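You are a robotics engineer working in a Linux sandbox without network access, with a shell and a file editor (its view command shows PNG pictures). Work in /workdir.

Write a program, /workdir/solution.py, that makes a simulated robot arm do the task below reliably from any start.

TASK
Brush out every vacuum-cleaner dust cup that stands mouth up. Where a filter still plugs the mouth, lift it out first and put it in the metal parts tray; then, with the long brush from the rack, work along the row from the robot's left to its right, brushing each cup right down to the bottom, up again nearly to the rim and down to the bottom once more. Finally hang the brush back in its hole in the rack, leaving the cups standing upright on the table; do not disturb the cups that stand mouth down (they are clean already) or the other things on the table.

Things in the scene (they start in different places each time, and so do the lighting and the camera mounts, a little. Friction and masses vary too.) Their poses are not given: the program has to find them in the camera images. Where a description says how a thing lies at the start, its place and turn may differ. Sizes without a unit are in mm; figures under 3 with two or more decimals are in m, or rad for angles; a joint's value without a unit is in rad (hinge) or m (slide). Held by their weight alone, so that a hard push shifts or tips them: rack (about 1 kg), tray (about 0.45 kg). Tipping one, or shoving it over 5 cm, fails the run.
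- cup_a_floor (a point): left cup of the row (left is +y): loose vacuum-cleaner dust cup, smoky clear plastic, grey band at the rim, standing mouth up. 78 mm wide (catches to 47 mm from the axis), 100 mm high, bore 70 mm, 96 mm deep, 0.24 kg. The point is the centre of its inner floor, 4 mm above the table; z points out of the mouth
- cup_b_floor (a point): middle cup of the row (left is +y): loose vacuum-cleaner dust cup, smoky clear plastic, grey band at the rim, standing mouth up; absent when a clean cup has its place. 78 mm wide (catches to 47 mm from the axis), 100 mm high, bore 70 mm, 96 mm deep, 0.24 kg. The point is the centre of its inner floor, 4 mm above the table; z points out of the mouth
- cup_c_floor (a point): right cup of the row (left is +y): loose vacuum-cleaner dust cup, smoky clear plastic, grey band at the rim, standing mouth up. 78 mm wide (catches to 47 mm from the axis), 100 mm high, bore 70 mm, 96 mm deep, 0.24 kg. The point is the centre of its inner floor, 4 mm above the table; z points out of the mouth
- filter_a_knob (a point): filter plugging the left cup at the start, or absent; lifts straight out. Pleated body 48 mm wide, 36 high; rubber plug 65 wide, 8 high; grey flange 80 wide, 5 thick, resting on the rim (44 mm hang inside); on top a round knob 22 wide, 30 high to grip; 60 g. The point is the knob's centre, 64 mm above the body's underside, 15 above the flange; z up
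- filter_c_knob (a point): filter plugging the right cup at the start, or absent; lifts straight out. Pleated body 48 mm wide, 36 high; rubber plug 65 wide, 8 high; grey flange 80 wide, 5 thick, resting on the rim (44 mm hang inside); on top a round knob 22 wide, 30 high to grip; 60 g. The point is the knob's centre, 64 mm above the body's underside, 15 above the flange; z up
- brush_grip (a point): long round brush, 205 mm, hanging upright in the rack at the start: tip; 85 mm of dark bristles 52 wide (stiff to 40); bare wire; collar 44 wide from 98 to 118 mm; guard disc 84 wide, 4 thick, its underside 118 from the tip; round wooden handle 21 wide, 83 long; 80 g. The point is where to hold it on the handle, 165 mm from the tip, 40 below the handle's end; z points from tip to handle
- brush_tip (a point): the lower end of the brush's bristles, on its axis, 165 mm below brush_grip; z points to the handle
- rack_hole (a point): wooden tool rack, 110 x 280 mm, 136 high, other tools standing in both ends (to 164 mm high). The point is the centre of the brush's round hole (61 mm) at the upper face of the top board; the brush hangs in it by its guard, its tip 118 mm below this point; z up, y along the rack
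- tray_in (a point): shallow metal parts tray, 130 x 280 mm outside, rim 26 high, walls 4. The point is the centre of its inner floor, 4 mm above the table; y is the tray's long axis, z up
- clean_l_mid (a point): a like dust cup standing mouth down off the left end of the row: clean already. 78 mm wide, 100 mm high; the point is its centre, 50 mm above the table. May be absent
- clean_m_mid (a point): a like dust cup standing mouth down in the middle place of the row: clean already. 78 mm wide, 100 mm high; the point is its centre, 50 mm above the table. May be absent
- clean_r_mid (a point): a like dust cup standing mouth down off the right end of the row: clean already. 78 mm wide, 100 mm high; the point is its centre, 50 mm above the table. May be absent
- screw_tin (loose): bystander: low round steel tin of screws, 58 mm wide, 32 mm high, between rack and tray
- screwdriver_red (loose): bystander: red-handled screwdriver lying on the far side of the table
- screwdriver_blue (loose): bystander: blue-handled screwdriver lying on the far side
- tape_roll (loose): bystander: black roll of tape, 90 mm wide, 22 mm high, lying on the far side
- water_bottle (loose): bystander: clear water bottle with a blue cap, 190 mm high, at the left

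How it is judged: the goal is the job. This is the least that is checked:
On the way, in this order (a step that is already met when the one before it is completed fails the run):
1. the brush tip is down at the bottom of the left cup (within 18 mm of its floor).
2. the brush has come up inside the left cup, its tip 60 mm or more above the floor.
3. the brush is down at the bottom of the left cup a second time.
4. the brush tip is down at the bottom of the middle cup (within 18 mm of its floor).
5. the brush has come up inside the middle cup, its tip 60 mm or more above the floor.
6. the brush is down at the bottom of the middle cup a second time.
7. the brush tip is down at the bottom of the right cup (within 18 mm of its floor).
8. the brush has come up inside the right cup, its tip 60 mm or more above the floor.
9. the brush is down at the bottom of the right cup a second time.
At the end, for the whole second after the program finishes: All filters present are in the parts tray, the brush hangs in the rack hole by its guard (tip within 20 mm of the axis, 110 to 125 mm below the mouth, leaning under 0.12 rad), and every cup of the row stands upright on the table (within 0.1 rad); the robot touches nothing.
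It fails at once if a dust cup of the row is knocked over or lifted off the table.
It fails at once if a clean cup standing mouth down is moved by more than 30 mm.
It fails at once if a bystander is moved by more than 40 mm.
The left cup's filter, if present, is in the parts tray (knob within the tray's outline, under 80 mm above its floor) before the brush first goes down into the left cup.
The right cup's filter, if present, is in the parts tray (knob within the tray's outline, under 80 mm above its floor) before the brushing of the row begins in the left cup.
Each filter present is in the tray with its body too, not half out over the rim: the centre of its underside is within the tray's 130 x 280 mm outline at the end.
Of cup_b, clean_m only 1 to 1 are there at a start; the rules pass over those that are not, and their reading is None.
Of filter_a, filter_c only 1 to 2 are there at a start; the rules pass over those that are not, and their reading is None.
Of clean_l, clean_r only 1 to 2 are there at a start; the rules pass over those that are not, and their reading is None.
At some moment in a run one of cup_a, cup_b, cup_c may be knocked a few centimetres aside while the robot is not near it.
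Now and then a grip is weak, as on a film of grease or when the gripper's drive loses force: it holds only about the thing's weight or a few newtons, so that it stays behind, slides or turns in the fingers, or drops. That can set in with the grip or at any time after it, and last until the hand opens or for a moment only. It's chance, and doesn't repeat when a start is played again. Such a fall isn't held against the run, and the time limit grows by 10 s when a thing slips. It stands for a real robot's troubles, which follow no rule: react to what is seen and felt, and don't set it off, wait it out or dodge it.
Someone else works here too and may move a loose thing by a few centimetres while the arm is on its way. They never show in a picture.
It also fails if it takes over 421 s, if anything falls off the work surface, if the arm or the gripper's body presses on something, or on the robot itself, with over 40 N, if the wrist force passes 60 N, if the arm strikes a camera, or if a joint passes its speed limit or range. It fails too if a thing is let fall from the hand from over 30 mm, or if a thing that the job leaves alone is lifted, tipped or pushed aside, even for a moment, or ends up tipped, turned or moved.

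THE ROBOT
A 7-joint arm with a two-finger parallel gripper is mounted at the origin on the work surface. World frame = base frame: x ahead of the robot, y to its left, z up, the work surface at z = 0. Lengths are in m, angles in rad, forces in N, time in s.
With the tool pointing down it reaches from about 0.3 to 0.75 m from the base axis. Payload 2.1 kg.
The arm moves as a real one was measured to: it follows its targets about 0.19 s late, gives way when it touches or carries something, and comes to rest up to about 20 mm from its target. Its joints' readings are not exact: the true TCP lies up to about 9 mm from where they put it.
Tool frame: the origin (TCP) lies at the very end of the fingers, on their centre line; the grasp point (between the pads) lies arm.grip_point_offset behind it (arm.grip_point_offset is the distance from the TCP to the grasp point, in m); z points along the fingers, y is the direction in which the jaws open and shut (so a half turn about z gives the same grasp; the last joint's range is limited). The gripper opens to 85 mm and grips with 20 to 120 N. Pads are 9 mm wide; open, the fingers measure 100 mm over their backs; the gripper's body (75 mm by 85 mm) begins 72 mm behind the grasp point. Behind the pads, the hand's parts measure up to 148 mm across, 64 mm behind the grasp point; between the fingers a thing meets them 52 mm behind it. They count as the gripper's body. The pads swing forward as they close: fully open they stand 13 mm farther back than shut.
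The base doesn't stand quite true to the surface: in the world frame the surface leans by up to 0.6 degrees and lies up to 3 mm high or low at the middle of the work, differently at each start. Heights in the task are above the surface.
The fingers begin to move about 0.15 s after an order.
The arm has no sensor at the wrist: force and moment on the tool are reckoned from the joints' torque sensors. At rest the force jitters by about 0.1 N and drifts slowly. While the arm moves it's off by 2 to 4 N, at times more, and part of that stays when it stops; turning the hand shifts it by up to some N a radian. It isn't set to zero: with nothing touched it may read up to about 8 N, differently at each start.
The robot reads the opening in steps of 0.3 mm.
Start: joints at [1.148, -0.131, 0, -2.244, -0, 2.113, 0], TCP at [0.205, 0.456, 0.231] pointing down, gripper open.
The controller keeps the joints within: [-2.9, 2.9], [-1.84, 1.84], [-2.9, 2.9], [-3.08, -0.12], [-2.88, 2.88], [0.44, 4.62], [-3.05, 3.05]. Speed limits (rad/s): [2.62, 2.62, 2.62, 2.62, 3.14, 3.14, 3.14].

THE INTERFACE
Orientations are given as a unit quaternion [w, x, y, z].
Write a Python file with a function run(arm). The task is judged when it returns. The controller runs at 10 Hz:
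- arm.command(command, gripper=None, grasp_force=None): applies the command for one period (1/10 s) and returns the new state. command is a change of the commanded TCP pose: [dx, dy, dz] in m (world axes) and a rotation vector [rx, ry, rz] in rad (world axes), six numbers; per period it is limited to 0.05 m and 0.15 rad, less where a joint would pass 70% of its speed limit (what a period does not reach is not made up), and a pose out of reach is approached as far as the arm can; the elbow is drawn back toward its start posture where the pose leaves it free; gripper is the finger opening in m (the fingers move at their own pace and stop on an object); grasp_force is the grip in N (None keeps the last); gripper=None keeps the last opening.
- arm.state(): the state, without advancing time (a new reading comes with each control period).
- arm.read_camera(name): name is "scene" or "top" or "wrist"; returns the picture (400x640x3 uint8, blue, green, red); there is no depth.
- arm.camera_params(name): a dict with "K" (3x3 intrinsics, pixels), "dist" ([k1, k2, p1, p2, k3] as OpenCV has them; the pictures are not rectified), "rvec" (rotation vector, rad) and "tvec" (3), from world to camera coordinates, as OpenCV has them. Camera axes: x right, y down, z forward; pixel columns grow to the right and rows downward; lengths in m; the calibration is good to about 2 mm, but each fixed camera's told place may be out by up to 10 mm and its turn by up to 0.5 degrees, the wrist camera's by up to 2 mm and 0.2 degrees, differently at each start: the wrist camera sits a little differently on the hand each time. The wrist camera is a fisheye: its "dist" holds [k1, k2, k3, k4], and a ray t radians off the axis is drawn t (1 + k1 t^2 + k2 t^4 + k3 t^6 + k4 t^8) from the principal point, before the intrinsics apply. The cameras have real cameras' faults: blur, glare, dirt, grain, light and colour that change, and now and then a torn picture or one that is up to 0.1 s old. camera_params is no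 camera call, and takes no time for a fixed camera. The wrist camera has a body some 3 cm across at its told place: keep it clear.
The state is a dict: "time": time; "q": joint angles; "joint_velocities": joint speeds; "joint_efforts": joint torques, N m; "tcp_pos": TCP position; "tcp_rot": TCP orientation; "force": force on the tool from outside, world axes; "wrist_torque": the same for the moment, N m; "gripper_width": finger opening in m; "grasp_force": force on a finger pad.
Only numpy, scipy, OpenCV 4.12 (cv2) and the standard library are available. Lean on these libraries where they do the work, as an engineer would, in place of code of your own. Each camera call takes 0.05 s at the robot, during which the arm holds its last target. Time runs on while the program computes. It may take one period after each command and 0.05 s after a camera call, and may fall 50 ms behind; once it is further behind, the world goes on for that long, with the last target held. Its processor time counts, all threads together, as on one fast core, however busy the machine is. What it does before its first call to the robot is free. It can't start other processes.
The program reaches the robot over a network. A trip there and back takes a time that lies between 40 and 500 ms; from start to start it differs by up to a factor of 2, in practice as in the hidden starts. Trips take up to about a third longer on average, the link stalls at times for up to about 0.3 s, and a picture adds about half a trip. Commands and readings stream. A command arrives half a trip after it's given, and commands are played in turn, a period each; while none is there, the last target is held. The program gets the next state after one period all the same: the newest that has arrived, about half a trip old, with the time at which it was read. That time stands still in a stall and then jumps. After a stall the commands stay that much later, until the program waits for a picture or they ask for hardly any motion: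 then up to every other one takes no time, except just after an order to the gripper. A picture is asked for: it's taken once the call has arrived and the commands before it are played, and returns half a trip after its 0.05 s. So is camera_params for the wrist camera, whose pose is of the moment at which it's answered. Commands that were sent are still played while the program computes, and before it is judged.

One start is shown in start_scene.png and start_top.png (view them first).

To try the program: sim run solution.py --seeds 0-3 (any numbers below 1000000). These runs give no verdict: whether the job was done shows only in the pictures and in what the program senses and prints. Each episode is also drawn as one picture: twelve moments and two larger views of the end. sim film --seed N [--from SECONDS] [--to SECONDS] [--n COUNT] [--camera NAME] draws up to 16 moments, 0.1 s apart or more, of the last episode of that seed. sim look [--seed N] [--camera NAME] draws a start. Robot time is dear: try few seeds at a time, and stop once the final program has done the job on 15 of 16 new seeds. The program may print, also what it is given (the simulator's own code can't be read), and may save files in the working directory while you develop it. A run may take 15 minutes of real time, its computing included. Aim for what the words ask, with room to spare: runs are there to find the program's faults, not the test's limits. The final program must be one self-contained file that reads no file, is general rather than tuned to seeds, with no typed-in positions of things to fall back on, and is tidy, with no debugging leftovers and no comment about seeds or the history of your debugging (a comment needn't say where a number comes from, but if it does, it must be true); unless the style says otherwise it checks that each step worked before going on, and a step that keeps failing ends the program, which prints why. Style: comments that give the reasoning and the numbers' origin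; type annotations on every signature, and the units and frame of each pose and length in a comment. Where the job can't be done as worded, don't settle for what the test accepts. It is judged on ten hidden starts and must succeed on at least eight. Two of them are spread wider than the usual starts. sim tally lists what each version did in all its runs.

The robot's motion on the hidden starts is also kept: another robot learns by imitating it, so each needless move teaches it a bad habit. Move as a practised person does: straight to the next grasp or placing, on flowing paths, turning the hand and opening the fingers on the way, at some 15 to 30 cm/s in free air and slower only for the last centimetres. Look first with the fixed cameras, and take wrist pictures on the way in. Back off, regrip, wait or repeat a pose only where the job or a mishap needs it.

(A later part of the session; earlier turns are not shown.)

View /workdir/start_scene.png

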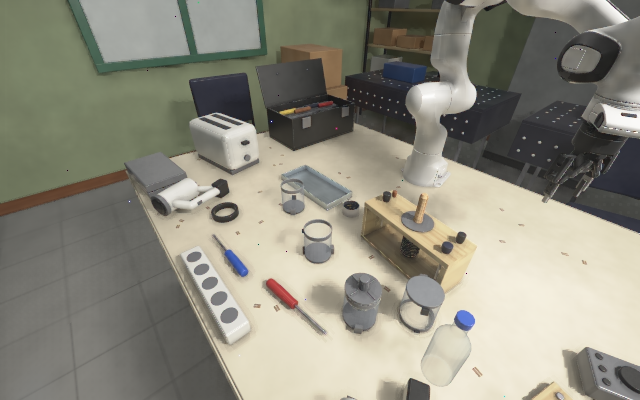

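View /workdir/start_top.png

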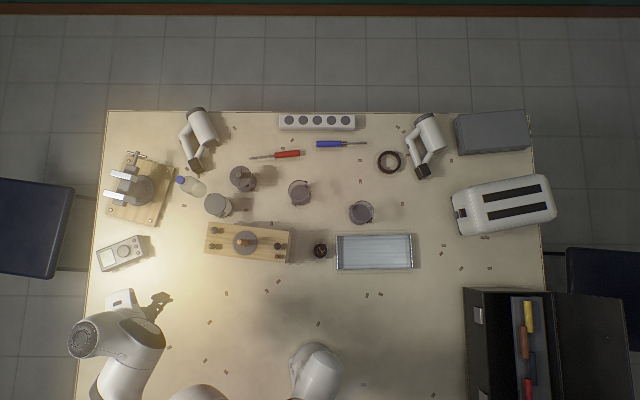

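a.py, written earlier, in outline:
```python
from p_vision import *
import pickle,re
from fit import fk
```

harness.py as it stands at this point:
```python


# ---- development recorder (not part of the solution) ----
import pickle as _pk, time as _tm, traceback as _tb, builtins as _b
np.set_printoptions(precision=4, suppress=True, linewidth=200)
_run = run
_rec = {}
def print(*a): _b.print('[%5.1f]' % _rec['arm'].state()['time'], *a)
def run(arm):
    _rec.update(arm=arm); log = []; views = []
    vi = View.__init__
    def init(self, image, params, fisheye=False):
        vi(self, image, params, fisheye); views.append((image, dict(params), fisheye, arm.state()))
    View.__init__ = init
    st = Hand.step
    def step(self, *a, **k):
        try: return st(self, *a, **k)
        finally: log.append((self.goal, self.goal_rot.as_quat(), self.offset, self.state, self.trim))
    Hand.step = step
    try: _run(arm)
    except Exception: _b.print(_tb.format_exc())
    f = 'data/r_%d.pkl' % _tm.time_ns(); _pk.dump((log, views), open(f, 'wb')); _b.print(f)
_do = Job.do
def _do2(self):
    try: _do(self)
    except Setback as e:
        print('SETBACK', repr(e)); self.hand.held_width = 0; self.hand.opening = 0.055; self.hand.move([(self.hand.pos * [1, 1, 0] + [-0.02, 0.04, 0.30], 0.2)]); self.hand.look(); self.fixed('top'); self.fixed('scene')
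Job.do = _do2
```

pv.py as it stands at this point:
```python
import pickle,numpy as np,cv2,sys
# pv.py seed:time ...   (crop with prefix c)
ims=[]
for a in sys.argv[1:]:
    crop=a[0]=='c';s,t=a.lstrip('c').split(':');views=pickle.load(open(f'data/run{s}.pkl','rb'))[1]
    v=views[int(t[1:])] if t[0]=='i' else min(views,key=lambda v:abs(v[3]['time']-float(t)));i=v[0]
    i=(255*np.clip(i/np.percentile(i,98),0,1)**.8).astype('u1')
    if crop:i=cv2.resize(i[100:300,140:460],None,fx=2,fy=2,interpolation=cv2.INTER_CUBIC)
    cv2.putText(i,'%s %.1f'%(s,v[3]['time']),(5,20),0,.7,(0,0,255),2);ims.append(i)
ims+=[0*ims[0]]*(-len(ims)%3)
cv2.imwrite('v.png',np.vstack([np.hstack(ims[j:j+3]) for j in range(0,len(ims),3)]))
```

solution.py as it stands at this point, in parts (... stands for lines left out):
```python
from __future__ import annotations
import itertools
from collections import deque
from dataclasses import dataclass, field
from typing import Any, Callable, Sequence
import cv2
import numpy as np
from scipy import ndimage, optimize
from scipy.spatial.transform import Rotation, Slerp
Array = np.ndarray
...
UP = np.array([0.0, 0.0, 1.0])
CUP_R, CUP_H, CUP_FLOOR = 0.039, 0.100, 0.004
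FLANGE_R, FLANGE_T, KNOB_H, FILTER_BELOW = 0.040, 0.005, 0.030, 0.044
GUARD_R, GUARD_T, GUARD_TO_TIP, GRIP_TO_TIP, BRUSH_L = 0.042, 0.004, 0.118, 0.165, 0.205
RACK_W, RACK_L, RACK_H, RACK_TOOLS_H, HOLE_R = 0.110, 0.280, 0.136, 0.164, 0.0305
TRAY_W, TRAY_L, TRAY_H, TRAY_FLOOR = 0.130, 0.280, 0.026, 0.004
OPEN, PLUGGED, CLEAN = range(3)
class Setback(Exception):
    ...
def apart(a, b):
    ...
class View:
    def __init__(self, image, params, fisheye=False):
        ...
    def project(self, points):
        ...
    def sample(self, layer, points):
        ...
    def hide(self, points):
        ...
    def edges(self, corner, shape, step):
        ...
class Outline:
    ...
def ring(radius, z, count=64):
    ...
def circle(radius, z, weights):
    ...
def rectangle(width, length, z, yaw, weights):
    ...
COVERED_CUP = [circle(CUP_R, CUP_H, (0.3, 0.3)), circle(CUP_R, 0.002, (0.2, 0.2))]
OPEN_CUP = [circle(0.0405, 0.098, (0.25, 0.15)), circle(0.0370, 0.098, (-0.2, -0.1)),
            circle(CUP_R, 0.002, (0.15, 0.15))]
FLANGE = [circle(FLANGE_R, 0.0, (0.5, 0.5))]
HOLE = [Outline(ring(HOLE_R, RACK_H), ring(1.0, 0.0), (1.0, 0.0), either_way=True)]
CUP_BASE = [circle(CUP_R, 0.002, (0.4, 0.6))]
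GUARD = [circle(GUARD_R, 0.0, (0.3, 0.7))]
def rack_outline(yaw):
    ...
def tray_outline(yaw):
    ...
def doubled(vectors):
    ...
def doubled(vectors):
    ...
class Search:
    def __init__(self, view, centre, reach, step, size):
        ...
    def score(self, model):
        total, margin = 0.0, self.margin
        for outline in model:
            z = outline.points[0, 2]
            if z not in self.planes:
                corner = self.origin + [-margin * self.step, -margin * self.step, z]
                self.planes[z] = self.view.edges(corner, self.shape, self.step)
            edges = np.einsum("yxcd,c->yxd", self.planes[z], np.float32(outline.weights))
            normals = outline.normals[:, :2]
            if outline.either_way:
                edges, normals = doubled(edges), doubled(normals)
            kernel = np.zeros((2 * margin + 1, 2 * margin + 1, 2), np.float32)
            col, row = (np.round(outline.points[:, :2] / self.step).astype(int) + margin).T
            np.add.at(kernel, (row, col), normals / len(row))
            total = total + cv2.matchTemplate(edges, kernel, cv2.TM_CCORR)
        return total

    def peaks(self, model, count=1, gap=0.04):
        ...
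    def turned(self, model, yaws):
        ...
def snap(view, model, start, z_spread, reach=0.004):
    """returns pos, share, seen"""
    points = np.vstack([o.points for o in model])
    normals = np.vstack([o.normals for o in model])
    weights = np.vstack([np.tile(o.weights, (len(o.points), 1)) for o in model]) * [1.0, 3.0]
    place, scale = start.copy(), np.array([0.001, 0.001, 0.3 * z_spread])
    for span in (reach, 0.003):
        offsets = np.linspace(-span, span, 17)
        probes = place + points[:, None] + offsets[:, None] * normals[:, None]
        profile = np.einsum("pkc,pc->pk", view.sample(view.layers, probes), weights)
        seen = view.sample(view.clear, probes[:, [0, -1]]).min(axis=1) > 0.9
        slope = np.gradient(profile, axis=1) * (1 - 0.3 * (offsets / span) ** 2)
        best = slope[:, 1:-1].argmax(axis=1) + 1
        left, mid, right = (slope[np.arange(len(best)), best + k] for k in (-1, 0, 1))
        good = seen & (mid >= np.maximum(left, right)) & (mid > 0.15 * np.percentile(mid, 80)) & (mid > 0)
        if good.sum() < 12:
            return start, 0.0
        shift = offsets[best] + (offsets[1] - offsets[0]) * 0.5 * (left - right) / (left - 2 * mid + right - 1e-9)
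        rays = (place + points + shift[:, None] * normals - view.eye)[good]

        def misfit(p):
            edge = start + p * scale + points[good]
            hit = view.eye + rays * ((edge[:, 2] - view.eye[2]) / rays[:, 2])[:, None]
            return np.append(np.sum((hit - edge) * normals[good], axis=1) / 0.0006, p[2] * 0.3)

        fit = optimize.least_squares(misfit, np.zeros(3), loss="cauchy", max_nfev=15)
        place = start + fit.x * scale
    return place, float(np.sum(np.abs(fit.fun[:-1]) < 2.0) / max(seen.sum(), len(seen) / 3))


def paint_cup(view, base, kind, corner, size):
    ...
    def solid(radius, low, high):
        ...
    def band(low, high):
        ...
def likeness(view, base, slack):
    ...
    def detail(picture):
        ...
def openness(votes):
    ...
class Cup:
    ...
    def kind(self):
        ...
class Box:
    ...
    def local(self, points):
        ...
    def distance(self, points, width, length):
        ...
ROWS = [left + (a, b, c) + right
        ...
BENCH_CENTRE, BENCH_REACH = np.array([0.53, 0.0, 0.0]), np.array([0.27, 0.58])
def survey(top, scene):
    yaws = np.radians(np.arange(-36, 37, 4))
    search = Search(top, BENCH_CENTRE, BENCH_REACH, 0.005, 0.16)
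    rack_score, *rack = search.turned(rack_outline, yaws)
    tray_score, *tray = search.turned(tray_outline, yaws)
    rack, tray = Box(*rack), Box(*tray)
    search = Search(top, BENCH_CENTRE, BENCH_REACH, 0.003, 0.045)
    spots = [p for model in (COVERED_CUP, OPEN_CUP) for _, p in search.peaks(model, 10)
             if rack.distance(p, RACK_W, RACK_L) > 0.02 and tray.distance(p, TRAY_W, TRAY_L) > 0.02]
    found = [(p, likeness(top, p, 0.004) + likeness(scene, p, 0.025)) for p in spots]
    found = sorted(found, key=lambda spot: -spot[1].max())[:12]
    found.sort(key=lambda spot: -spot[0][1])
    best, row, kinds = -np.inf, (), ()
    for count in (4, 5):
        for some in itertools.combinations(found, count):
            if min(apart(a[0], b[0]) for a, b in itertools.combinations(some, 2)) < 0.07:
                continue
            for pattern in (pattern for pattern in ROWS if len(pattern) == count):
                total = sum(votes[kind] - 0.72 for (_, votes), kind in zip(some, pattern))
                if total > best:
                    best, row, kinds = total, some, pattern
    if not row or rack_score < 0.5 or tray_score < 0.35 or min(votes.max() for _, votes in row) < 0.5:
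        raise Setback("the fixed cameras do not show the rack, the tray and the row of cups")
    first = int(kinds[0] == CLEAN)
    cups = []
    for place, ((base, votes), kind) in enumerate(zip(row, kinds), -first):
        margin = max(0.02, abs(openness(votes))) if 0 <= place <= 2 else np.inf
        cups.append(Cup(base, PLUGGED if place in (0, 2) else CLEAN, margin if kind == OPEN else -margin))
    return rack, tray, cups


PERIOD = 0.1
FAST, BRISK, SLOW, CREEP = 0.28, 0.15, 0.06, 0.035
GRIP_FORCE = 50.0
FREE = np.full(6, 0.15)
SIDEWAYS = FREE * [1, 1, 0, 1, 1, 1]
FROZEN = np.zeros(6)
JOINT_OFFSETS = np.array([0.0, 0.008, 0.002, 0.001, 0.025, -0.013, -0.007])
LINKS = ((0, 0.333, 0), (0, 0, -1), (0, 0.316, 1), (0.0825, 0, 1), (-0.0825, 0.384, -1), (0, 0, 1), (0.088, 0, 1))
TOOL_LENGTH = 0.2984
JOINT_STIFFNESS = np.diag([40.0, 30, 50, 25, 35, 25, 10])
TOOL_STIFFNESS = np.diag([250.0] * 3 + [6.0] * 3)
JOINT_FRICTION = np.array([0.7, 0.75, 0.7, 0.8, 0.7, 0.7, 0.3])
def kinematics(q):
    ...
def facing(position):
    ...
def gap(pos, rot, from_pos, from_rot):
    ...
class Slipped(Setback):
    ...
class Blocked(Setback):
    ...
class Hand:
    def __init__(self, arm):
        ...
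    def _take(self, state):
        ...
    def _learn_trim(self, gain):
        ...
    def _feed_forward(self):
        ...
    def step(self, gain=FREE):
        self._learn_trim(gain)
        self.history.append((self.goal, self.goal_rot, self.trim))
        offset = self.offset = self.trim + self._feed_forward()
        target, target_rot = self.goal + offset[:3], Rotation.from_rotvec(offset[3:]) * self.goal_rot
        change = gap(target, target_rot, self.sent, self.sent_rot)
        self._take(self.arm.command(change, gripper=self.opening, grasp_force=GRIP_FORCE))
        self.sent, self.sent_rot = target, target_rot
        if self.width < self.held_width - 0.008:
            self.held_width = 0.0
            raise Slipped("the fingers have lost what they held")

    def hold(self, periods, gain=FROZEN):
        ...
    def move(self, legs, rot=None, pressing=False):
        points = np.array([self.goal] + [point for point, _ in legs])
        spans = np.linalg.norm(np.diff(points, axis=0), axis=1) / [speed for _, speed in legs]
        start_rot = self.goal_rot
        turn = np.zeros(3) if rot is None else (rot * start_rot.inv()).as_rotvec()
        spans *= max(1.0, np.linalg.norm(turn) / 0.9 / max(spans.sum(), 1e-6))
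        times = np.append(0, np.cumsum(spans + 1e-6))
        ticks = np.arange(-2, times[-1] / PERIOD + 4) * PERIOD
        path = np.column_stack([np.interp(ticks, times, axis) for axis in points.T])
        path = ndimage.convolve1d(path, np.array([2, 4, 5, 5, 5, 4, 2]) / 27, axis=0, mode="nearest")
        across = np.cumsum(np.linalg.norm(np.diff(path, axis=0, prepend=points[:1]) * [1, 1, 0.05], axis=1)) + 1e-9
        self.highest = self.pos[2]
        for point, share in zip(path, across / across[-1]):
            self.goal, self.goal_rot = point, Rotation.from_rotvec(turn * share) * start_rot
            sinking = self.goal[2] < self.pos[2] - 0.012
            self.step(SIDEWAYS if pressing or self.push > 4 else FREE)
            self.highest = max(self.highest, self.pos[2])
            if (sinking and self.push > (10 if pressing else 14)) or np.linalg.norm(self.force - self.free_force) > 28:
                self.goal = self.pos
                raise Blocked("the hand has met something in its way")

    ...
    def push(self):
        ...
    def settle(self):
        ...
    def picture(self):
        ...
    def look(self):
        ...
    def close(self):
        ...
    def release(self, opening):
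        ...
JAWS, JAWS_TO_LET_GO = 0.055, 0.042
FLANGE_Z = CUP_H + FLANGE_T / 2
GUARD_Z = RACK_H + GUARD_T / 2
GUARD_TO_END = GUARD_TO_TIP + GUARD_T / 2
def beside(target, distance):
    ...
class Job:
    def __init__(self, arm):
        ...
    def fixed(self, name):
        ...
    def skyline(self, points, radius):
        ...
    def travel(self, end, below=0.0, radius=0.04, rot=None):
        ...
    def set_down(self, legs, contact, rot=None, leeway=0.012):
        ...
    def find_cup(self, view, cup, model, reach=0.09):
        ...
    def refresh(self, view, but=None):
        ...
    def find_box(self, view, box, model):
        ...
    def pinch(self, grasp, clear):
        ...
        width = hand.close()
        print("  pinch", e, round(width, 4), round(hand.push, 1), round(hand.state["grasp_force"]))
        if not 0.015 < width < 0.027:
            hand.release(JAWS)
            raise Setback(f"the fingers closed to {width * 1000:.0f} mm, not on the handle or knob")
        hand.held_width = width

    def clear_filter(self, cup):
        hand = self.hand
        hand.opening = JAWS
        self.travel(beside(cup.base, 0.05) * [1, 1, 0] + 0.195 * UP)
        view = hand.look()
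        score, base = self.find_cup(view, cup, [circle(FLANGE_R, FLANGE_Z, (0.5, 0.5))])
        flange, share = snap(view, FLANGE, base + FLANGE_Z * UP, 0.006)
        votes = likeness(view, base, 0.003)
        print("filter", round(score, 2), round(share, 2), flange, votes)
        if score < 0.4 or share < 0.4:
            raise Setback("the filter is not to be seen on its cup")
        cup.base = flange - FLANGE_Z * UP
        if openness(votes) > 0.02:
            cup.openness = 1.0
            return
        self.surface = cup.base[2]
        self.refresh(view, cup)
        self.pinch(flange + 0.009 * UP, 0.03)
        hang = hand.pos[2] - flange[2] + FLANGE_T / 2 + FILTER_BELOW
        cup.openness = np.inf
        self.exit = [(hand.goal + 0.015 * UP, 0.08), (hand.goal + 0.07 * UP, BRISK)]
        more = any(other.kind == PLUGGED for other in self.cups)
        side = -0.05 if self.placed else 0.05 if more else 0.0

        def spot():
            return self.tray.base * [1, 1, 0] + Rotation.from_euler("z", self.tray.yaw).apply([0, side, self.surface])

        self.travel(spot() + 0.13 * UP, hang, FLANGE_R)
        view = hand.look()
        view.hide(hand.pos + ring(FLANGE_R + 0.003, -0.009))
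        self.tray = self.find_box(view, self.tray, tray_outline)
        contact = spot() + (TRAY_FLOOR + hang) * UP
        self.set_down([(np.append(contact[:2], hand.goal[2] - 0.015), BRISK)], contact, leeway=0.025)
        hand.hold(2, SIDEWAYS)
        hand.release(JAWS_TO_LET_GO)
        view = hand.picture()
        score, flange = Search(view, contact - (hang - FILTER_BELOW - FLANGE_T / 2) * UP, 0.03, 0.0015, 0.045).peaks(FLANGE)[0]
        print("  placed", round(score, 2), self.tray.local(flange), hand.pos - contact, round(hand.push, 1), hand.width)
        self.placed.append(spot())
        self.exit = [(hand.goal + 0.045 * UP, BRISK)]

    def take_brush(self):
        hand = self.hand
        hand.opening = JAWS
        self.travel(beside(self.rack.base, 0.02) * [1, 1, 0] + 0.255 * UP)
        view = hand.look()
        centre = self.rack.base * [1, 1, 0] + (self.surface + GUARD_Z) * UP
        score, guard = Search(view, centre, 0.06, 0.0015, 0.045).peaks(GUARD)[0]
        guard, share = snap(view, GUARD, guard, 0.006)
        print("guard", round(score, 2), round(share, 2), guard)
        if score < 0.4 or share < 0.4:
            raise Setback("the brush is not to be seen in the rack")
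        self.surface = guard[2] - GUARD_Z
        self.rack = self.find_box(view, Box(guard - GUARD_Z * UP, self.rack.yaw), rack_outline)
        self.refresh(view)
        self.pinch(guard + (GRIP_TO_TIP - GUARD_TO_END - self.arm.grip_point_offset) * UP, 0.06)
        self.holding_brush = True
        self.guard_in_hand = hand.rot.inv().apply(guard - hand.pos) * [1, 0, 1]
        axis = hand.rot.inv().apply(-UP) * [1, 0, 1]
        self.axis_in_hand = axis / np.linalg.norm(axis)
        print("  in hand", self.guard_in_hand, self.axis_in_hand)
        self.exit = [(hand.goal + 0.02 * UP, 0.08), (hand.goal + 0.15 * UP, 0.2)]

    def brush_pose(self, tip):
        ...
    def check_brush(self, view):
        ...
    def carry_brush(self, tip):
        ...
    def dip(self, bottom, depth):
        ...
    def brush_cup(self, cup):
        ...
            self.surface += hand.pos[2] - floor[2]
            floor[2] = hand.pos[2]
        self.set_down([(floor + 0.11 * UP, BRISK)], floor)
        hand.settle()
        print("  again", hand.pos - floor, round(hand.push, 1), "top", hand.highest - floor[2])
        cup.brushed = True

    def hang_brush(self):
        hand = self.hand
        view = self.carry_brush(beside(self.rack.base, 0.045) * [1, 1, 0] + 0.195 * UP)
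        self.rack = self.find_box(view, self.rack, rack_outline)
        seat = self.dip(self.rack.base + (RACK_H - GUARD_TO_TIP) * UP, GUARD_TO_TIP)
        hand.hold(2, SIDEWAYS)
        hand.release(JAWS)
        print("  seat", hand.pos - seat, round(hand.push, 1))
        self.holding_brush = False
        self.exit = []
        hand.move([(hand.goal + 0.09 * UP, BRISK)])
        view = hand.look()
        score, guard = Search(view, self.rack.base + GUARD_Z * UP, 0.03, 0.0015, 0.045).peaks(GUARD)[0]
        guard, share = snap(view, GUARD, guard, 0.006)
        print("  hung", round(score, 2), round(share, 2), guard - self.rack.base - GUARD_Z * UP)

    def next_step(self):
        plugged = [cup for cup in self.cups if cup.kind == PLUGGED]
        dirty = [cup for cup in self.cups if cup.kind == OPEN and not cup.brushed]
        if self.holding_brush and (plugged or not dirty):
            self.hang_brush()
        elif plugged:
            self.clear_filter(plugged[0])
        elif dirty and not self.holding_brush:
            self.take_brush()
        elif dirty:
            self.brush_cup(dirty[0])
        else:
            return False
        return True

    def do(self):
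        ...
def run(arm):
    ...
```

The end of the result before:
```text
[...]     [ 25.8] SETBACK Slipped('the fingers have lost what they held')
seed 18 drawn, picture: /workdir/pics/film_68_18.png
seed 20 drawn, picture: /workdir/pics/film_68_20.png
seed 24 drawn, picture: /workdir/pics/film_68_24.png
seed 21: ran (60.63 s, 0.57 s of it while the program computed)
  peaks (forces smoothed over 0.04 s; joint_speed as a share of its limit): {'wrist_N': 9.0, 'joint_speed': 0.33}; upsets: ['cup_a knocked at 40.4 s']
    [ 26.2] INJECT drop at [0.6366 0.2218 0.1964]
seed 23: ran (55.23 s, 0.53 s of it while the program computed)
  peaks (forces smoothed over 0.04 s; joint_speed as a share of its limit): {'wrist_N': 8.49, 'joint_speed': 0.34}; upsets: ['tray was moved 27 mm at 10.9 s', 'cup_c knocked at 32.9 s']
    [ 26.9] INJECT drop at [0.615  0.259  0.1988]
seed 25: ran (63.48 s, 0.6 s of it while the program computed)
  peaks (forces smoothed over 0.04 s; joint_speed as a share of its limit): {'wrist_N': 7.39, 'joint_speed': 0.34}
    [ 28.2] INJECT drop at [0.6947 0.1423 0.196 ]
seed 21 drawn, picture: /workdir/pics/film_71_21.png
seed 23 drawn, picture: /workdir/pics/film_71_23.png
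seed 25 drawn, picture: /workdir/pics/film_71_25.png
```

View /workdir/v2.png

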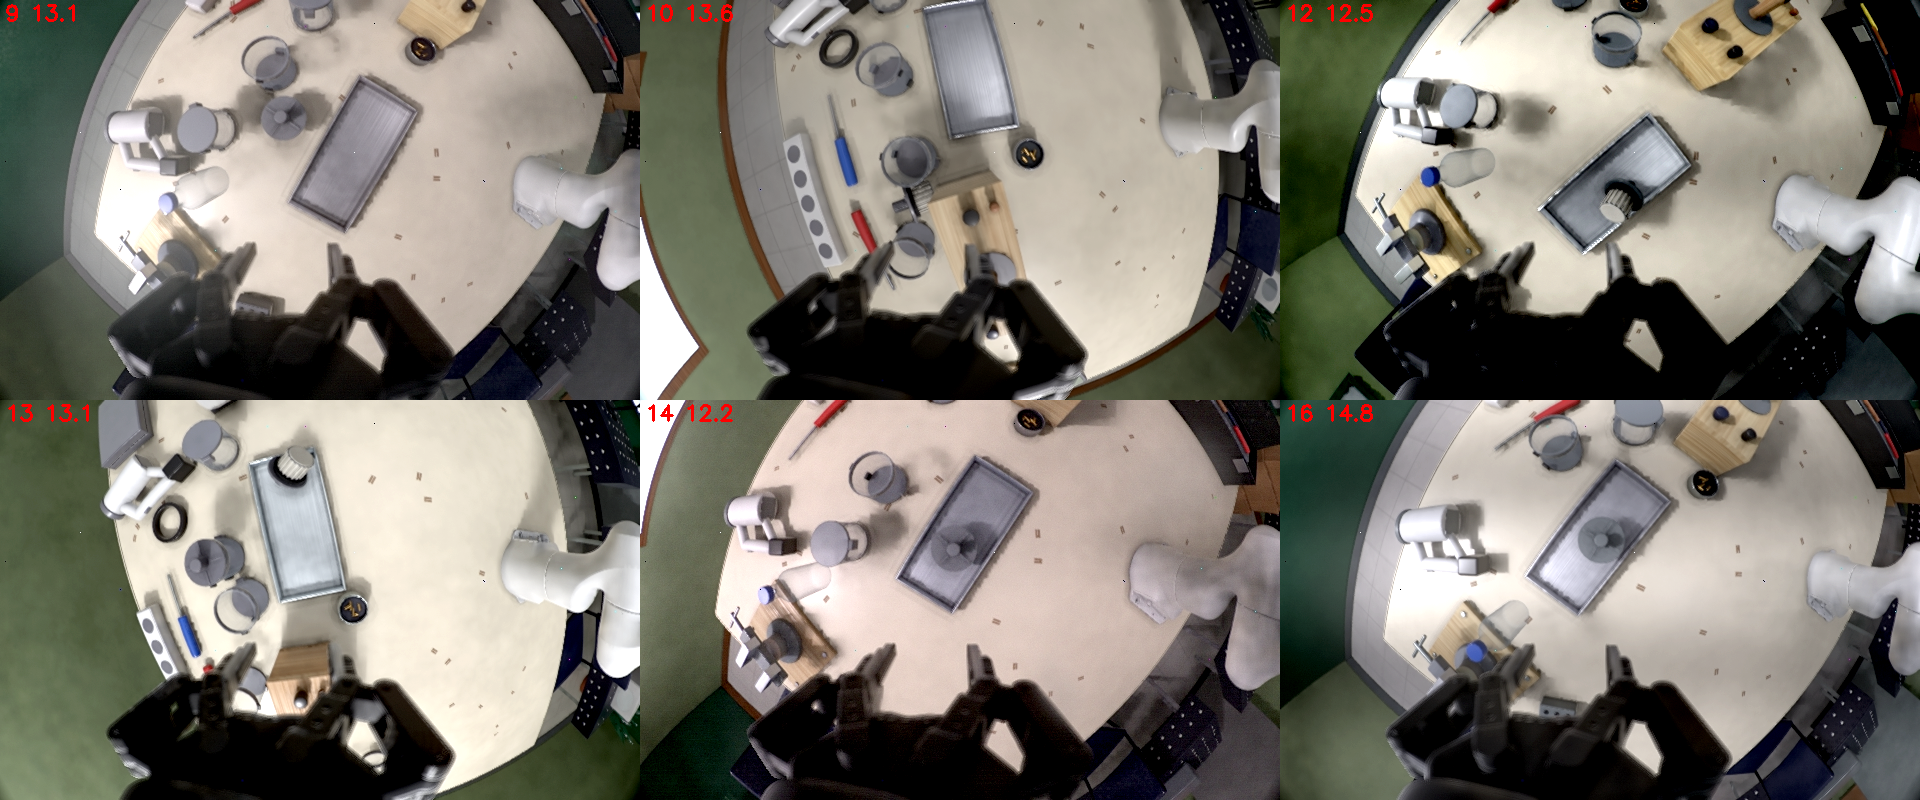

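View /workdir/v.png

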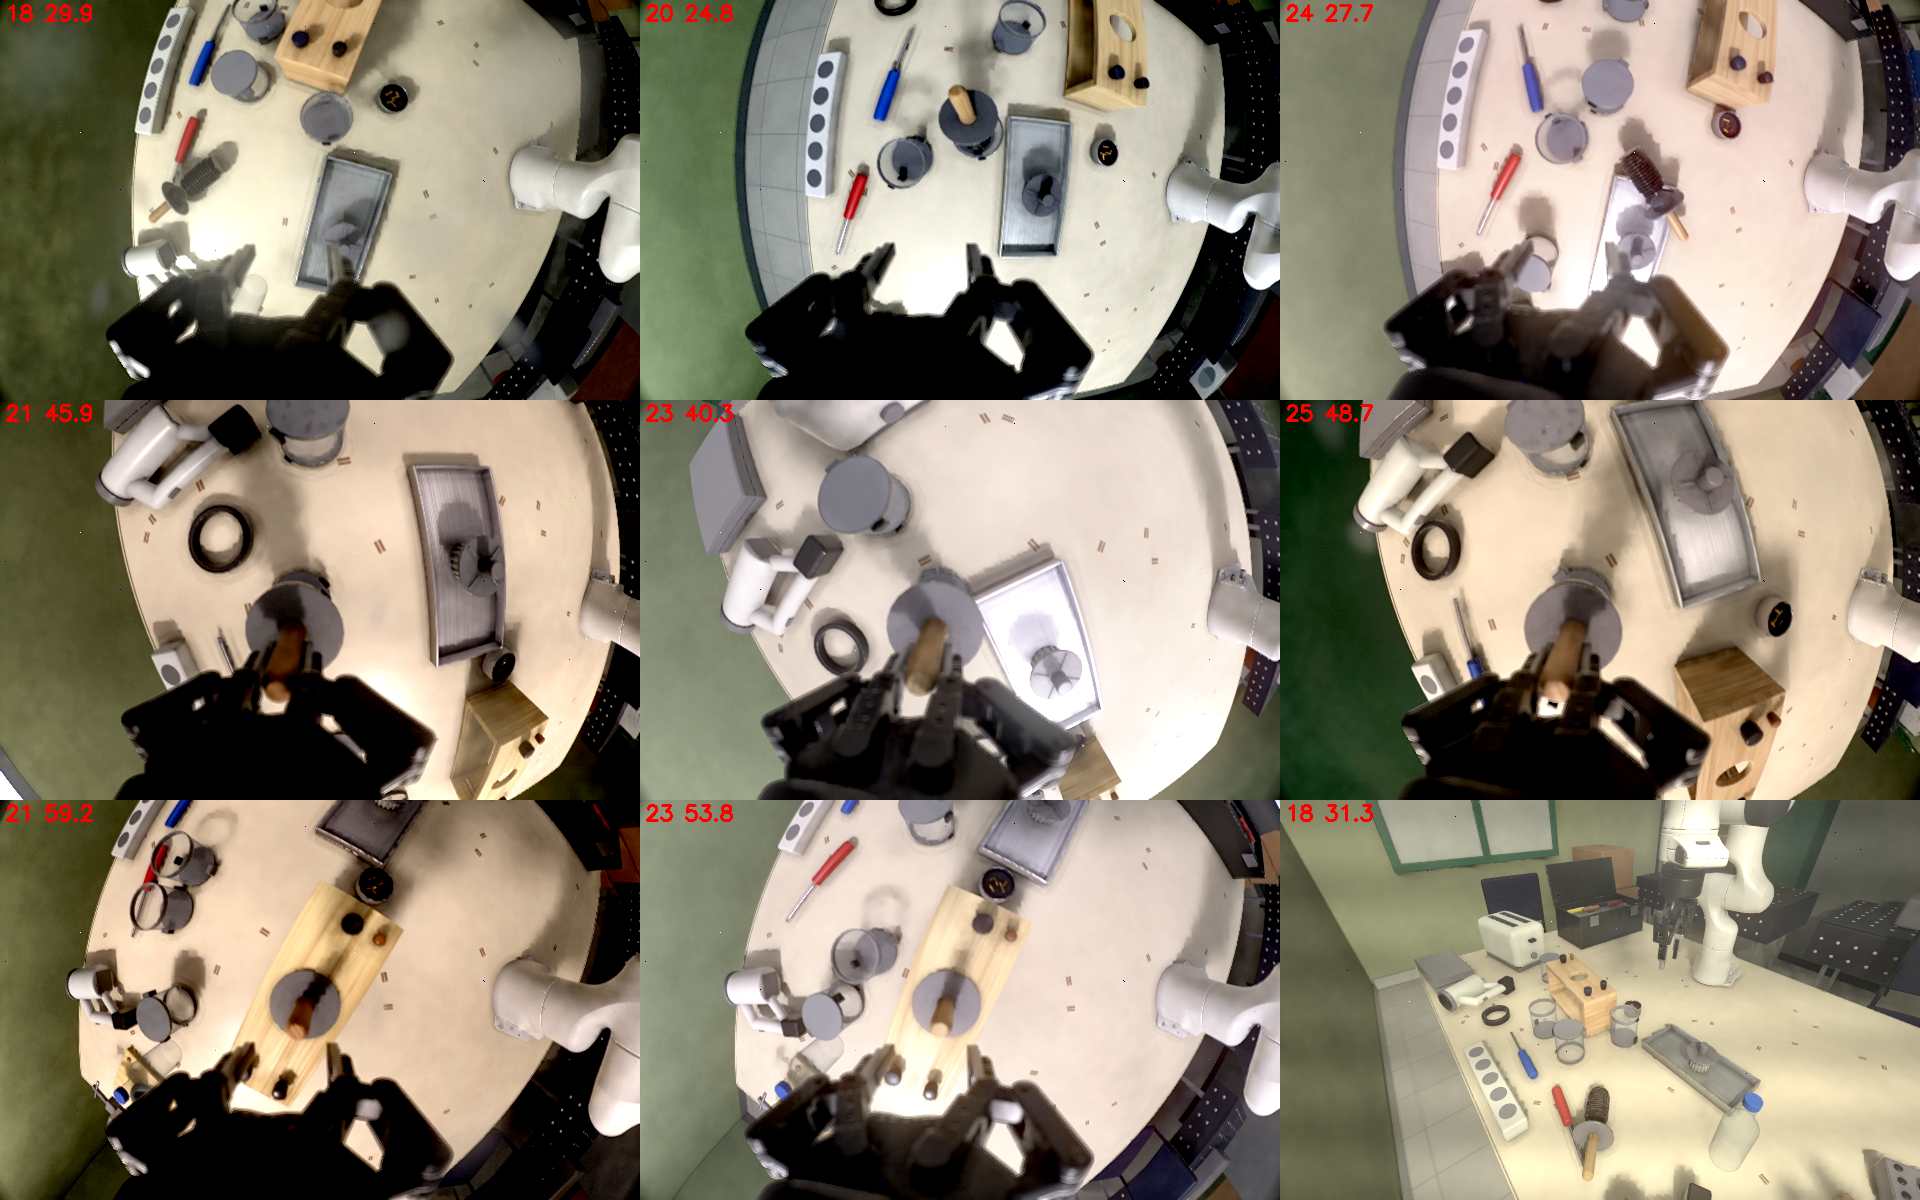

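```bash
cd /workdir; mkdir -p old; mv p_vision.py p_motion.py p_task.py old/; cat > solution.py <<'E'
"""Brush out the dust cups that stand mouth up.

The fixed cameras give the layout (good to some 2 cm). On the way in to every grasp or insertion one wrist picture
gives the last millimetres. The job runs as a loop over what is still to do, so that after a mishap (a knocked cup,
a weak grip) it simply goes on from the state that it sees.

Units and frames: lengths in m, angles in rad, forces in N, times in s. Points, directions and rotations are in the
world (base) frame unless a comment says "tool frame" or "pixels". A thing's `base` is the point of the work
surface under its axis or middle.
"""
from __future__ import annotations

import itertools
from collections import deque
from dataclasses import dataclass
from typing import Any, Callable, Iterable, Sequence

import cv2
import numpy as np
from scipy import ndimage, optimize
from scipy.spatial.transform import Rotation, Slerp

Array = np.ndarray
Leg = tuple[Array, float]  # where a stretch of the TCP's path ends (m), and its speed (m/s)

cv2.setNumThreads(1)  # the time of all threads counts, so more of them gain nothing

UP = np.array([0.0, 0.0, 1.0])
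FLAT = np.array([1.0, 1.0, 0.0])

# Sizes from the task description (m).
CUP_R, CUP_CATCH_R, CUP_H, CUP_FLOOR = 0.039, 0.047, 0.100, 0.004
FLANGE_R, FLANGE_T, KNOB_R, KNOB_H, BODY_R, FILTER_BELOW = 0.040, 0.005, 0.011, 0.030, 0.024, 0.044
GUARD_R, GUARD_T, BRISTLE_R, HANDLE_R = 0.042, 0.004, 0.026, 0.0105
TIP_TO_GUARD, TIP_TO_GRIP, BRUSH_L = 0.118, 0.165, 0.205
RACK_W, RACK_L, RACK_H, RACK_TOOLS_H, HOLE_R = 0.110, 0.280, 0.136, 0.164, 0.0305
TRAY_W, TRAY_L, TRAY_FLOOR = 0.130, 0.280, 0.004
# A filter is located by the centre of its flange and the brush by the centre of its guard (m).
FLANGE_ON_CUP = CUP_H + FLANGE_T / 2
FOOT_TO_FLANGE = FILTER_BELOW + FLANGE_T / 2
GUARD_ON_RACK = RACK_H + GUARD_T / 2
GUARD_TO_TIP = TIP_TO_GUARD + GUARD_T / 2

OPEN, PLUGGED, CLEAN = range(3)  # a cup is mouth up, mouth up with a filter, or mouth down


class Setback(Exception):
    """A step did not work. The job looks again and retries."""


class Slipped(Setback):
    """The fingers have closed on nothing where they held something."""


class Blocked(Setback):
    """A move was stopped by a force."""


def apart(a: Array, b: Array) -> Any:
    """Horizontal distance (m) between points or arrays of points."""
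    return np.linalg.norm((a - b)[..., :2], axis=-1)


def tilt_to(axis: Array) -> Rotation:
    """The smallest rotation that takes z to `axis`."""
    return Rotation.align_vectors(axis, UP)[0]


def ring(radius: float, z: float, count: int = 64) -> Array:
    """Points (m) on a level circle about the z axis."""
    angle = np.linspace(0, 2 * np.pi, count, endpoint=False)
    return np.column_stack([radius * np.cos(angle), radius * np.sin(angle), np.full(count, z)])


# ----------------------------------------------------------------------------------------------------------------
# Seeing: outlines
# ----------------------------------------------------------------------------------------------------------------

class View:
    """One picture with its camera, as two layers: brightness and warmth (red over blue).

    Both are logarithms, so that an edge has the same step in dim and in bright light. Warmth hardly changes in a
    shadow, and it orders the materials: wood above the beige table, grey plastic and steel below it.
    """

    def __init__(self, image: Array, params: dict[str, Any], fisheye: bool = False) -> None:
        self.K, self.dist, self.rvec, self.tvec = (
            np.asarray(params[key], float) for key in ("K", "dist", "rvec", "tvec"))
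        self.lens = cv2.fisheye if fisheye else cv2
        self.rot = Rotation.from_rotvec(self.rvec).as_matrix()  # world to camera
        self.eye = -self.rot.T @ self.tvec  # the camera's place (m)
        log = np.log(cv2.GaussianBlur(image.astype(np.float32), (0, 0), 0.6) + 12)  # + 12 calms the grain in black
        warmth = cv2.GaussianBlur(log[..., 2] - log[..., 0], (0, 0), 0.7)
        self.layers = np.dstack([(log[..., 1] + log[..., 2]) / 2, warmth])
        self.clear = np.ones(image.shape[:2], np.float32)  # 0 where the hand or its load is in the way

    def project(self, points: Array) -> Array:
        """Pixels of world points (m)."""
        pixels = self.lens.projectPoints(points.reshape(-1, 1, 3), self.rvec, self.tvec, self.K, self.dist)[0]
        return pixels.reshape(*points.shape[:-1], 2)

    def sample(self, layer: Array, points: Array) -> Array:
        """A layer's values at a rows x columns x 3 array of world points (m); 0 outside the picture."""
        return cv2.remap(layer, self.project(points).astype(np.float32), None, cv2.INTER_LINEAR)

    def hide(self, points: Array) -> None:
        """Disregard what lies behind the convex hull of world points (m)."""
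        cv2.fillConvexPoly(self.clear, cv2.convexHull(self.project(points).astype(np.int32)), 0)

    def slant(self, point: Array) -> float:
        """Tangent of the angle from the vertical under which a point (m) is seen."""
        return float(apart(point, self.eye) / (self.eye[2] - point[2]))

    def edges(self, corner: Array, shape: tuple[int, int], step: float) -> Array:
        """Edge directions on a level grid that starts at `corner` (m), `step` m apart: y, x, layer, (dx, dy).

        Their length saturates at 1, so a faint edge under a smudge on the lens counts as much as a strong one.
        """
        grid_to_camera = np.column_stack([self.rot[:, :2] * step, self.rot @ corner + self.tvec])
        maps = self.lens.initUndistortRectifyMap(
            self.K, self.dist, np.linalg.inv(grid_to_camera), np.eye(3), shape, cv2.CV_32FC1)
        plan = cv2.remap(self.layers, *maps, cv2.INTER_LINEAR, borderMode=cv2.BORDER_REPLICATE)
        plan = cv2.GaussianBlur(plan, (0, 0), 0.8)
        slope = np.stack([cv2.Sobel(plan, -1, 1, 0), cv2.Sobel(plan, -1, 0, 1)], -1) / 8
        size = np.linalg.norm(slope, axis=-1, keepdims=True)
        grain = np.maximum(2 * np.median(size[::3, ::3], axis=(0, 1)), [[0.012], [0.004]])
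        clear = cv2.remap(self.clear, *maps, cv2.INTER_LINEAR)
        return (slope / np.hypot(size, grain) * clear[..., None, None]).astype(np.float32)


@dataclass
class Outline:
    """A contour of a thing, with the step in brightness and warmth that is expected across it."""
    points: Array  # m, from the point by which the thing is located
    normals: Array  # outward
    weights: tuple[float, float]  # of brightness and warmth; positive where the outside has more
    either_way: bool = False  # the step may have either sign


Model = Sequence[Outline]


def circle(radius: float, z: float, weights: tuple[float, float], either_way: bool = False) -> Outline:
    """A level circle (m)."""
    return Outline(ring(radius, z), ring(1.0, 0.0), weights, either_way)


def rectangle(width: float, length: float, z: float, yaw: float, weights: tuple[float, float]) -> Outline:
    """A level rectangle (m) whose long sides are turned by `yaw` (rad) from the y axis."""
    points, normals = [], []
    for side in (-1, 1):
        points += [(side * width / 2, y, z) for y in np.linspace(-0.48, 0.48, 40) * length]
        points += [(x, side * length / 2, z) for x in np.linspace(-0.46, 0.46, 24) * width]
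        normals += [(side, 0, 0)] * 40 + [(0, side, 0)] * 24
    turn = Rotation.from_euler("z", yaw)
    return Outline(turn.apply(points), turn.apply(normals), weights)


# Each model's weights add up to 1, so a perfect match scores 1. The cups' walls are all but invisible: what shows
# is the opaque floor and the band at the rim (37 to 40.5 mm from the axis, measured in wrist pictures).
OPEN_CUP = [circle(0.0405, 0.098, (0.25, 0.15)), circle(0.037, 0.098, (-0.2, -0.1)),
            circle(CUP_R, CUP_FLOOR / 2, (0.15, 0.15))]
COVERED_CUP = [circle(CUP_R, CUP_H, (0.3, 0.3)), circle(CUP_R, CUP_FLOOR / 2, (0.2, 0.2))]
CUP_FOOT = [circle(CUP_R, CUP_FLOOR / 2, (0.4, 0.6))]
FILTER_ON_CUP = [circle(FLANGE_R, FLANGE_ON_CUP, (0.5, 0.5))]
GUARD = [circle(GUARD_R, 0.0, (0.3, 0.7))]
HOLE = [circle(HOLE_R, RACK_H, (1.0, 0.0), either_way=True)]  # wood on wood, lit differently at each start


def rack_outline(yaw: float) -> Model:
    """The rack's top board, turned by `yaw` (rad)."""
    return [rectangle(RACK_W, RACK_L, RACK_H, yaw, (0.0, -1.0))]


def tray_outline(yaw: float) -> Model:
    """The tray's wall just under its rim, turned by `yaw` (rad)."""
    return [rectangle(TRAY_W, TRAY_L, 0.02, yaw, (0.25, 0.75))]


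def doubled(vectors: Array) -> Array:
    """Plane vectors with their angles doubled, which makes opposite ones equal."""
    x, y = vectors[..., 0], vectors[..., 1]
    return np.stack([x * x - y * y, 2 * x * y], -1)


class Search:
    """Slides models over a level window of a view and scores how well the edges follow them."""

    def __init__(self, view: View, centre: Array, reach: float | Array, step: float, size: float = 0.045) -> None:
        """The window is `centre` +- `reach` in steps of `step`; models extend up to `size` from their middle (m)."""
        self.view, self.step = view, step
        self.margin = int(size / step) + 2
        cells = np.round(np.broadcast_to(reach, 2) / step).astype(int)
        self.origin = centre - step * np.append(cells, 0)
        self.shape = tuple((2 * (cells + self.margin) + 1).tolist())
        self.planes: dict[float, Array] = {}  # edge fields by height

    def _score(self, outline: Outline) -> Array:
        """The outline's score at every place of the window."""
        margin, z = self.margin, outline.points[0, 2]
        if z not in self.planes:
            corner = self.origin + [-margin * self.step, -margin * self.step, z]
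            self.planes[z] = self.view.edges(corner, self.shape, self.step)
        edges = np.einsum("yxcd,c->yxd", self.planes[z], np.float32(outline.weights))
        normals = outline.normals[:, :2]
        if outline.either_way:
            edges, normals = doubled(edges), doubled(normals)
        kernel = np.zeros((2 * margin + 1, 2 * margin + 1, 2), np.float32)
        column, row = (np.round(outline.points[:, :2] / self.step).astype(int) + margin).T
        np.add.at(kernel, (row, column), normals / len(row))
        return cv2.matchTemplate(edges, kernel, cv2.TM_CCORR)

    def peaks(self, model: Model, count: int, gap: float) -> list[tuple[float, Array]]:
        """The `count` best (score, place in m), at least `gap` m apart."""
        score = sum(self._score(outline) for outline in model)
        cells = np.argwhere(score == ndimage.maximum_filter(score, 2 * int(gap / self.step) + 1))
        cells = cells[np.argsort(-score[tuple(cells.T)])[:count]]
        return [(float(score[row, column]), self.origin + self.step * np.array([column, row, 0]))
                for row, column in cells]

    def best(self, model: Model) -> tuple[float, Array]:
        """The best (score, place in m)."""
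        return self.peaks(model, 1, self.step)[0]

    def best_turned(self, model: Callable[[float], Model], yaws: Array) -> tuple[float, Array, float]:
        """The best (score, place in m, yaw in rad) of a model that may be turned."""
        found = [(*self.best(model(yaw)), yaw) for yaw in yaws]
        return found[np.argmax([score for score, _, _ in found])]


def snap(view: View, model: Model, start: Array, z_play: float) -> tuple[Array, float]:
    """Fit a model to the edges within 4 mm of `start` (m), finer than a pixel.

    The height follows from the apparent size and may differ by up to `z_play` (m).
    Returns the place (m) and the share of the visible contour that lies on an edge.
    """
    points = np.vstack([outline.points for outline in model])
    normals = np.vstack([outline.normals for outline in model])
    # Steps in warmth are about a third as high as those in brightness.
    weights = np.vstack([np.tile(outline.weights, (len(outline.points), 1)) for outline in model]) * [1.0, 3.0]
    scale = np.array([0.001, 0.001, z_play / 10])  # m per unit of the fitted shift
    place, share = start, 0.0
    for span in (0.004, 0.003):
        offsets = np.linspace(-span, span, 17)
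        probes = place + points[:, None] + offsets[:, None] * normals[:, None]
        profile = np.einsum("pkc,pc->pk", view.sample(view.layers, probes), weights)
        seen = view.sample(view.clear, probes[:, [0, -1]]).min(axis=1) > 0.9
        slope = np.gradient(profile, axis=1) * (1 - 0.3 * (offsets / span) ** 2)  # of two edges, prefer the nearer
        peak = slope[:, 1:-1].argmax(axis=1) + 1
        left, mid, right = (slope[np.arange(len(peak)), peak + k] for k in (-1, 0, 1))
        good = seen & (mid >= np.maximum(left, right)) & (mid > max(0.15 * np.percentile(mid, 80), 0))
        if good.sum() < 12:
            return start, 0.0
        found = offsets[peak] + (offsets[1] - offsets[0]) * 0.5 * (left - right) / (left - 2 * mid + right - 1e-9)
        rays = (place + points + found[:, None] * normals - view.eye)[good]

        def misfit(shift: Array) -> Array:
            """Each edge's miss in units of 0.6 mm (half a pixel), and a weak pull to the expected height."""
            contour = start + shift * scale + points[good]
            hits = view.eye + rays * ((contour[:, 2] - view.eye[2]) / rays[:, 2])[:, None]
            return np.append(np.sum((hits - contour) * normals[good], axis=1) / 0.0006, 0.2 * shift[2])

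        fit = optimize.least_squares(misfit, np.zeros(3), loss="cauchy", bounds=(-10, 10), max_nfev=15)
        place = start + fit.x * scale
        share = float(np.sum(np.abs(fit.fun[:-1]) < 2.0) / max(seen.sum(), len(seen) / 3))
    return place, share


def snap_disc(view: View, model: Model, start: Array) -> tuple[Array, float]:
    """As `snap` with a free height, tried from around `start` (m) too if a shadow's edge has misled it."""
    place, share = snap(view, model, start, 0.012)
    for shift in ring(0.004, 0.0, 4) if share < 0.7 else ():
        other, other_share = snap(view, model, start + shift, 0.012)
        if other_share > share:
            place, share = other, other_share
    return place, share


# ----------------------------------------------------------------------------------------------------------------
# Seeing: painted likenesses, to tell the kinds of cup apart and to find what has fallen
# ----------------------------------------------------------------------------------------------------------------

# Brightness and warmth against the table, rough values as they appear in wrist pictures.
GREY, BLACK, PAPER, WOOD = np.array([[-0.75, -0.25], [-1.6, -0.2], [-0.4, -0.1], [-0.3, 0.4]])
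Part = tuple[float, float, float, Array]  # a cylinder: radius, from, to along the axis (m), and its colour
FILTER_PARTS: list[Part] = [(BODY_R, -FOOT_TO_FLANGE, -0.0105, PAPER), (0.0325, -0.0105, -FLANGE_T / 2, BLACK),
                            (FLANGE_R, -FLANGE_T / 2, FLANGE_T / 2, GREY),
                            (KNOB_R + 0.002, FLANGE_T / 2, KNOB_H, GREY * [1.35, 1]),  # its side is in shade
                            (KNOB_R, KNOB_H, KNOB_H + FLANGE_T / 2, GREY)]
BRUSH_PARTS: list[Part] = [(GUARD_R, -GUARD_T / 2, GUARD_T / 2, GREY),
                           (HANDLE_R, GUARD_T / 2, BRUSH_L - GUARD_TO_TIP, WOOD)]


class Sketch:
    """The patch of a view about a thing, in which paintings of the thing are compared with the picture."""
    FINE = 3  # painted this much finer than the picture, for smooth edges

    def __init__(self, view: View, origin: Array, bounds: Array, slack: float) -> None:
        """The thing lies within the points `bounds` about `origin`, which may be off by `slack` (all m)."""
        self.view, self.origin = view, origin
        pixels = view.project(origin + bounds)
        self.corner = np.floor(pixels.min(axis=0)).astype(int) - 1  # pixels
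        self.size = np.ceil(pixels.max(axis=0)).astype(int) + 2 - self.corner  # pixels
        per_metre = view.K[0, 0] / np.linalg.norm(view.eye - origin)
        self.play = int(slack * per_metre + 1)  # pixels
        self.coarse = max(2.0, 0.012 * per_metre)  # pixels; wider changes are put down to the lighting
        self.visible = view.sample(view.clear, (origin + bounds)[None]).mean() > 0.6
        if self.visible:
            window = tuple((self.size + 2 * self.play).tolist())
            middle = tuple((self.corner + (self.size - 1) / 2).tolist())
            clear = cv2.getRectSubPix(view.clear, window, middle)
            self.patches = [self._detail(cv2.getRectSubPix(layer, window, middle)) * clear
                            for layer in cv2.split(view.layers)]

    def _detail(self, layer: Array) -> Array:
        """A layer without its slow changes."""
        return layer - cv2.GaussianBlur(layer, (0, 0), self.coarse)

    def blank(self) -> Array:
        """A painting of the bare table."""
        return np.zeros((*self.size[::-1] * self.FINE, 2), np.float32)

    def solid(self, radius: float, low: float, high: float, tilt: Rotation = Rotation.identity()) -> Array:
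        """The mask of a cylinder (m) on the thing's axis."""
        points = self.origin + tilt.apply(np.vstack([ring(radius, low, 32), ring(radius, high, 32)]))
        pixels = np.round((self.view.project(points) - self.corner + 0.5) * self.FINE - 0.5).astype(np.int32)
        return cv2.fillConvexPoly(np.zeros(self.size[::-1] * self.FINE, np.uint8), cv2.convexHull(pixels), 1) > 0

    def compare(self, painting: Array) -> tuple[float, Array]:
        """The painting's best correlation with the picture, and the thing's place (m) that goes with it."""
        layers = cv2.split(cv2.resize(painting, tuple(self.size.tolist()), interpolation=cv2.INTER_AREA))
        match = np.mean([
            cv2.matchTemplate(patch, self._detail(cv2.GaussianBlur(layer, (0, 0), blur)), cv2.TM_CCOEFF_NORMED)
            for patch, layer, blur in zip(self.patches, layers, (0.8, 1.2))], axis=0)
        _, score, _, peak = cv2.minMaxLoc(match)
        here, *ahead = self.view.project(self.origin + 0.01 * np.array([[0, 0, 0], [1, 0, 0], [0, 1, 0]]))
        shift = 0.01 * np.linalg.solve(np.transpose(ahead - here), np.subtract(peak, self.play))
        return score, self.origin + np.append(shift, 0)


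def cup_likeness(view: View, base: Array, slack: float) -> Array:
    """How much the picture at `base` +- `slack` (m) is like an open, a plugged and a clean cup; zeros if hidden."""
    sketch = Sketch(view, base, np.vstack([ring(0.046, 0, 12), ring(0.046, 0.11, 12)]), slack)
    if not sketch.visible:
        return np.zeros(3)
    solid = sketch.solid

    def band(low: float, high: float) -> Array:
        """The mask of the rim's band between two heights (m)."""
        return solid(0.0397, low, high) & ~(solid(0.0365, low, low) & solid(0.0365, high, high))

    mouth_up = sketch.blank()
    mouth_up[solid(CUP_R, 0, CUP_H)] = 0.2 * GREY
    clean = mouth_up.copy()
    clean[band(0, 0.01) | solid(CUP_R, CUP_H - CUP_FLOOR, CUP_H)] = GREY
    mouth_up[band(CUP_H - 0.01, CUP_H) | solid(CUP_R, 0, CUP_FLOOR)] = GREY
    plugged = mouth_up.copy()
    plugged[solid(BODY_R, CUP_H - FILTER_BELOW, CUP_H)] = 0.8 * GREY
    plugged[solid(FLANGE_R, CUP_H - 0.01, CUP_H)] = GREY
    for radius, low, high, colour in FILTER_PARTS[2:]:
        plugged[solid(radius, FLANGE_ON_CUP + low, FLANGE_ON_CUP + high)] = colour
    return np.array([sketch.compare(painting)[0] for painting in (mouth_up, plugged, clean)])


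def openness(likeness: Array) -> float:
    """The evidence in a likeness that the cup is open (positive) or covered (negative)."""
    return float(likeness[OPEN] - max(likeness[PLUGGED], likeness[CLEAN]))


@dataclass
class Sighting:
    """A pose in which a filter or the brush may be."""
    score: float
    centre: Array  # of the flange or guard (m)
    axis: Array  # unit vector toward the knob or handle


def sight(view: View, parts: Sequence[Part], centre: Array, axes: Iterable[Array], slack: float) -> Sighting:
    """The best match of a turned thing within `slack` of `centre` (m), with its axis along one of `axes`."""
    best = Sighting(0.0, centre, UP)
    for axis in axes:
        tilt = tilt_to(axis)
        bounds = np.vstack([ring(radius + 0.008, z, 12) for radius, *ends, _ in parts for z in ends])
        sketch = Sketch(view, centre, tilt.apply(bounds), slack)
        if not sketch.visible:
            continue
        painting = sketch.blank()
        for radius, low, high, colour in parts if axis @ (view.eye - centre) > 0 else parts[::-1]:  # far ones first
            painting[sketch.solid(radius, low, high, tilt)] = colour
        score, place = sketch.compare(painting)
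        if score > best.score:
            best = Sighting(score, place, axis)
    return best


def cone(lean: float, count: int) -> Array:
    """Unit vectors all round that lean by `lean` (rad) from the vertical."""
    return ring(np.sin(lean), np.cos(lean), count)


# How a filter comes to rest, from its sizes: (lean of its axis in rad, height of the flange's centre in m).
# It stands on its body, lies on the edges of body and flange, or lies on the edges of flange and knob.
FILTER_RESTS = ((0.0, FOOT_TO_FLANGE), (np.radians(70), 0.0385), (np.radians(134), 0.0305))


# ----------------------------------------------------------------------------------------------------------------
# The layout
# ----------------------------------------------------------------------------------------------------------------

@dataclass(eq=False)
class Cup:
    """What is believed about one dust cup."""
    base: Array  # m
    cover: int  # what it is if not open: PLUGGED at the row's ends, CLEAN elsewhere
    openness: float  # evidence summed over all pictures; infinite where there is no doubt
    brushed: bool = False

    @property
    def kind(self) -> int:
        """OPEN, PLUGGED or CLEAN."""
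        return OPEN if self.openness > 0 else self.cover


@dataclass(eq=False)
class Box:
    """The rack or the tray."""
    base: Array  # m
    yaw: float  # of its long axis from the y axis (rad)
    size: tuple[float, float]  # width and length (m)

    def local(self, points: Array) -> Array:
        """World points in the box's frame (m)."""
        return Rotation.from_euler("z", -self.yaw).apply(points - self.base)

    def world(self, points: Array) -> Array:
        """Points of the box's frame in the world (m)."""
        return self.base + Rotation.from_euler("z", self.yaw).apply(points)

    def outward(self, points: Array) -> Array:
        """The level vector (m) from the nearest point of the footprint to each point; zero inside."""
        half = np.append(self.size, np.inf) / 2
        return (points - self.world(np.clip(self.local(points), -half, half))) * FLAT

    def distance(self, points: Array) -> Any:
        """Horizontal distance (m) of points from the footprint."""
        return np.linalg.norm(self.outward(points), axis=-1)


# The rows that the task allows, from left to right: one or two clean cups off the ends, one or two filters.
ROWS = [left + (a, b, c) + right
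        for left, right in (((CLEAN,), ()), ((), (CLEAN,)), ((CLEAN,), (CLEAN,)))
        for a, c in ((PLUGGED, OPEN), (OPEN, PLUGGED), (PLUGGED, PLUGGED))
        for b in (OPEN, CLEAN)]
# The part of the bench that is searched: the arm's reach ahead of it and some more (centre, half sizes; m).
BENCH_CENTRE, BENCH_REACH = np.array([0.53, 0.0, 0.0]), np.array([0.27, 0.58])


def survey(top: View, scene: View) -> tuple[Box, Box, list[Cup]]:
    """Find the rack, the tray and the cups (from left to right) in the fixed cameras."""
    yaws = np.radians(np.arange(-36, 37, 4))
    search = Search(top, BENCH_CENTRE, BENCH_REACH, 0.005, 0.16)
    rack_score, base, yaw = search.best_turned(rack_outline, yaws)
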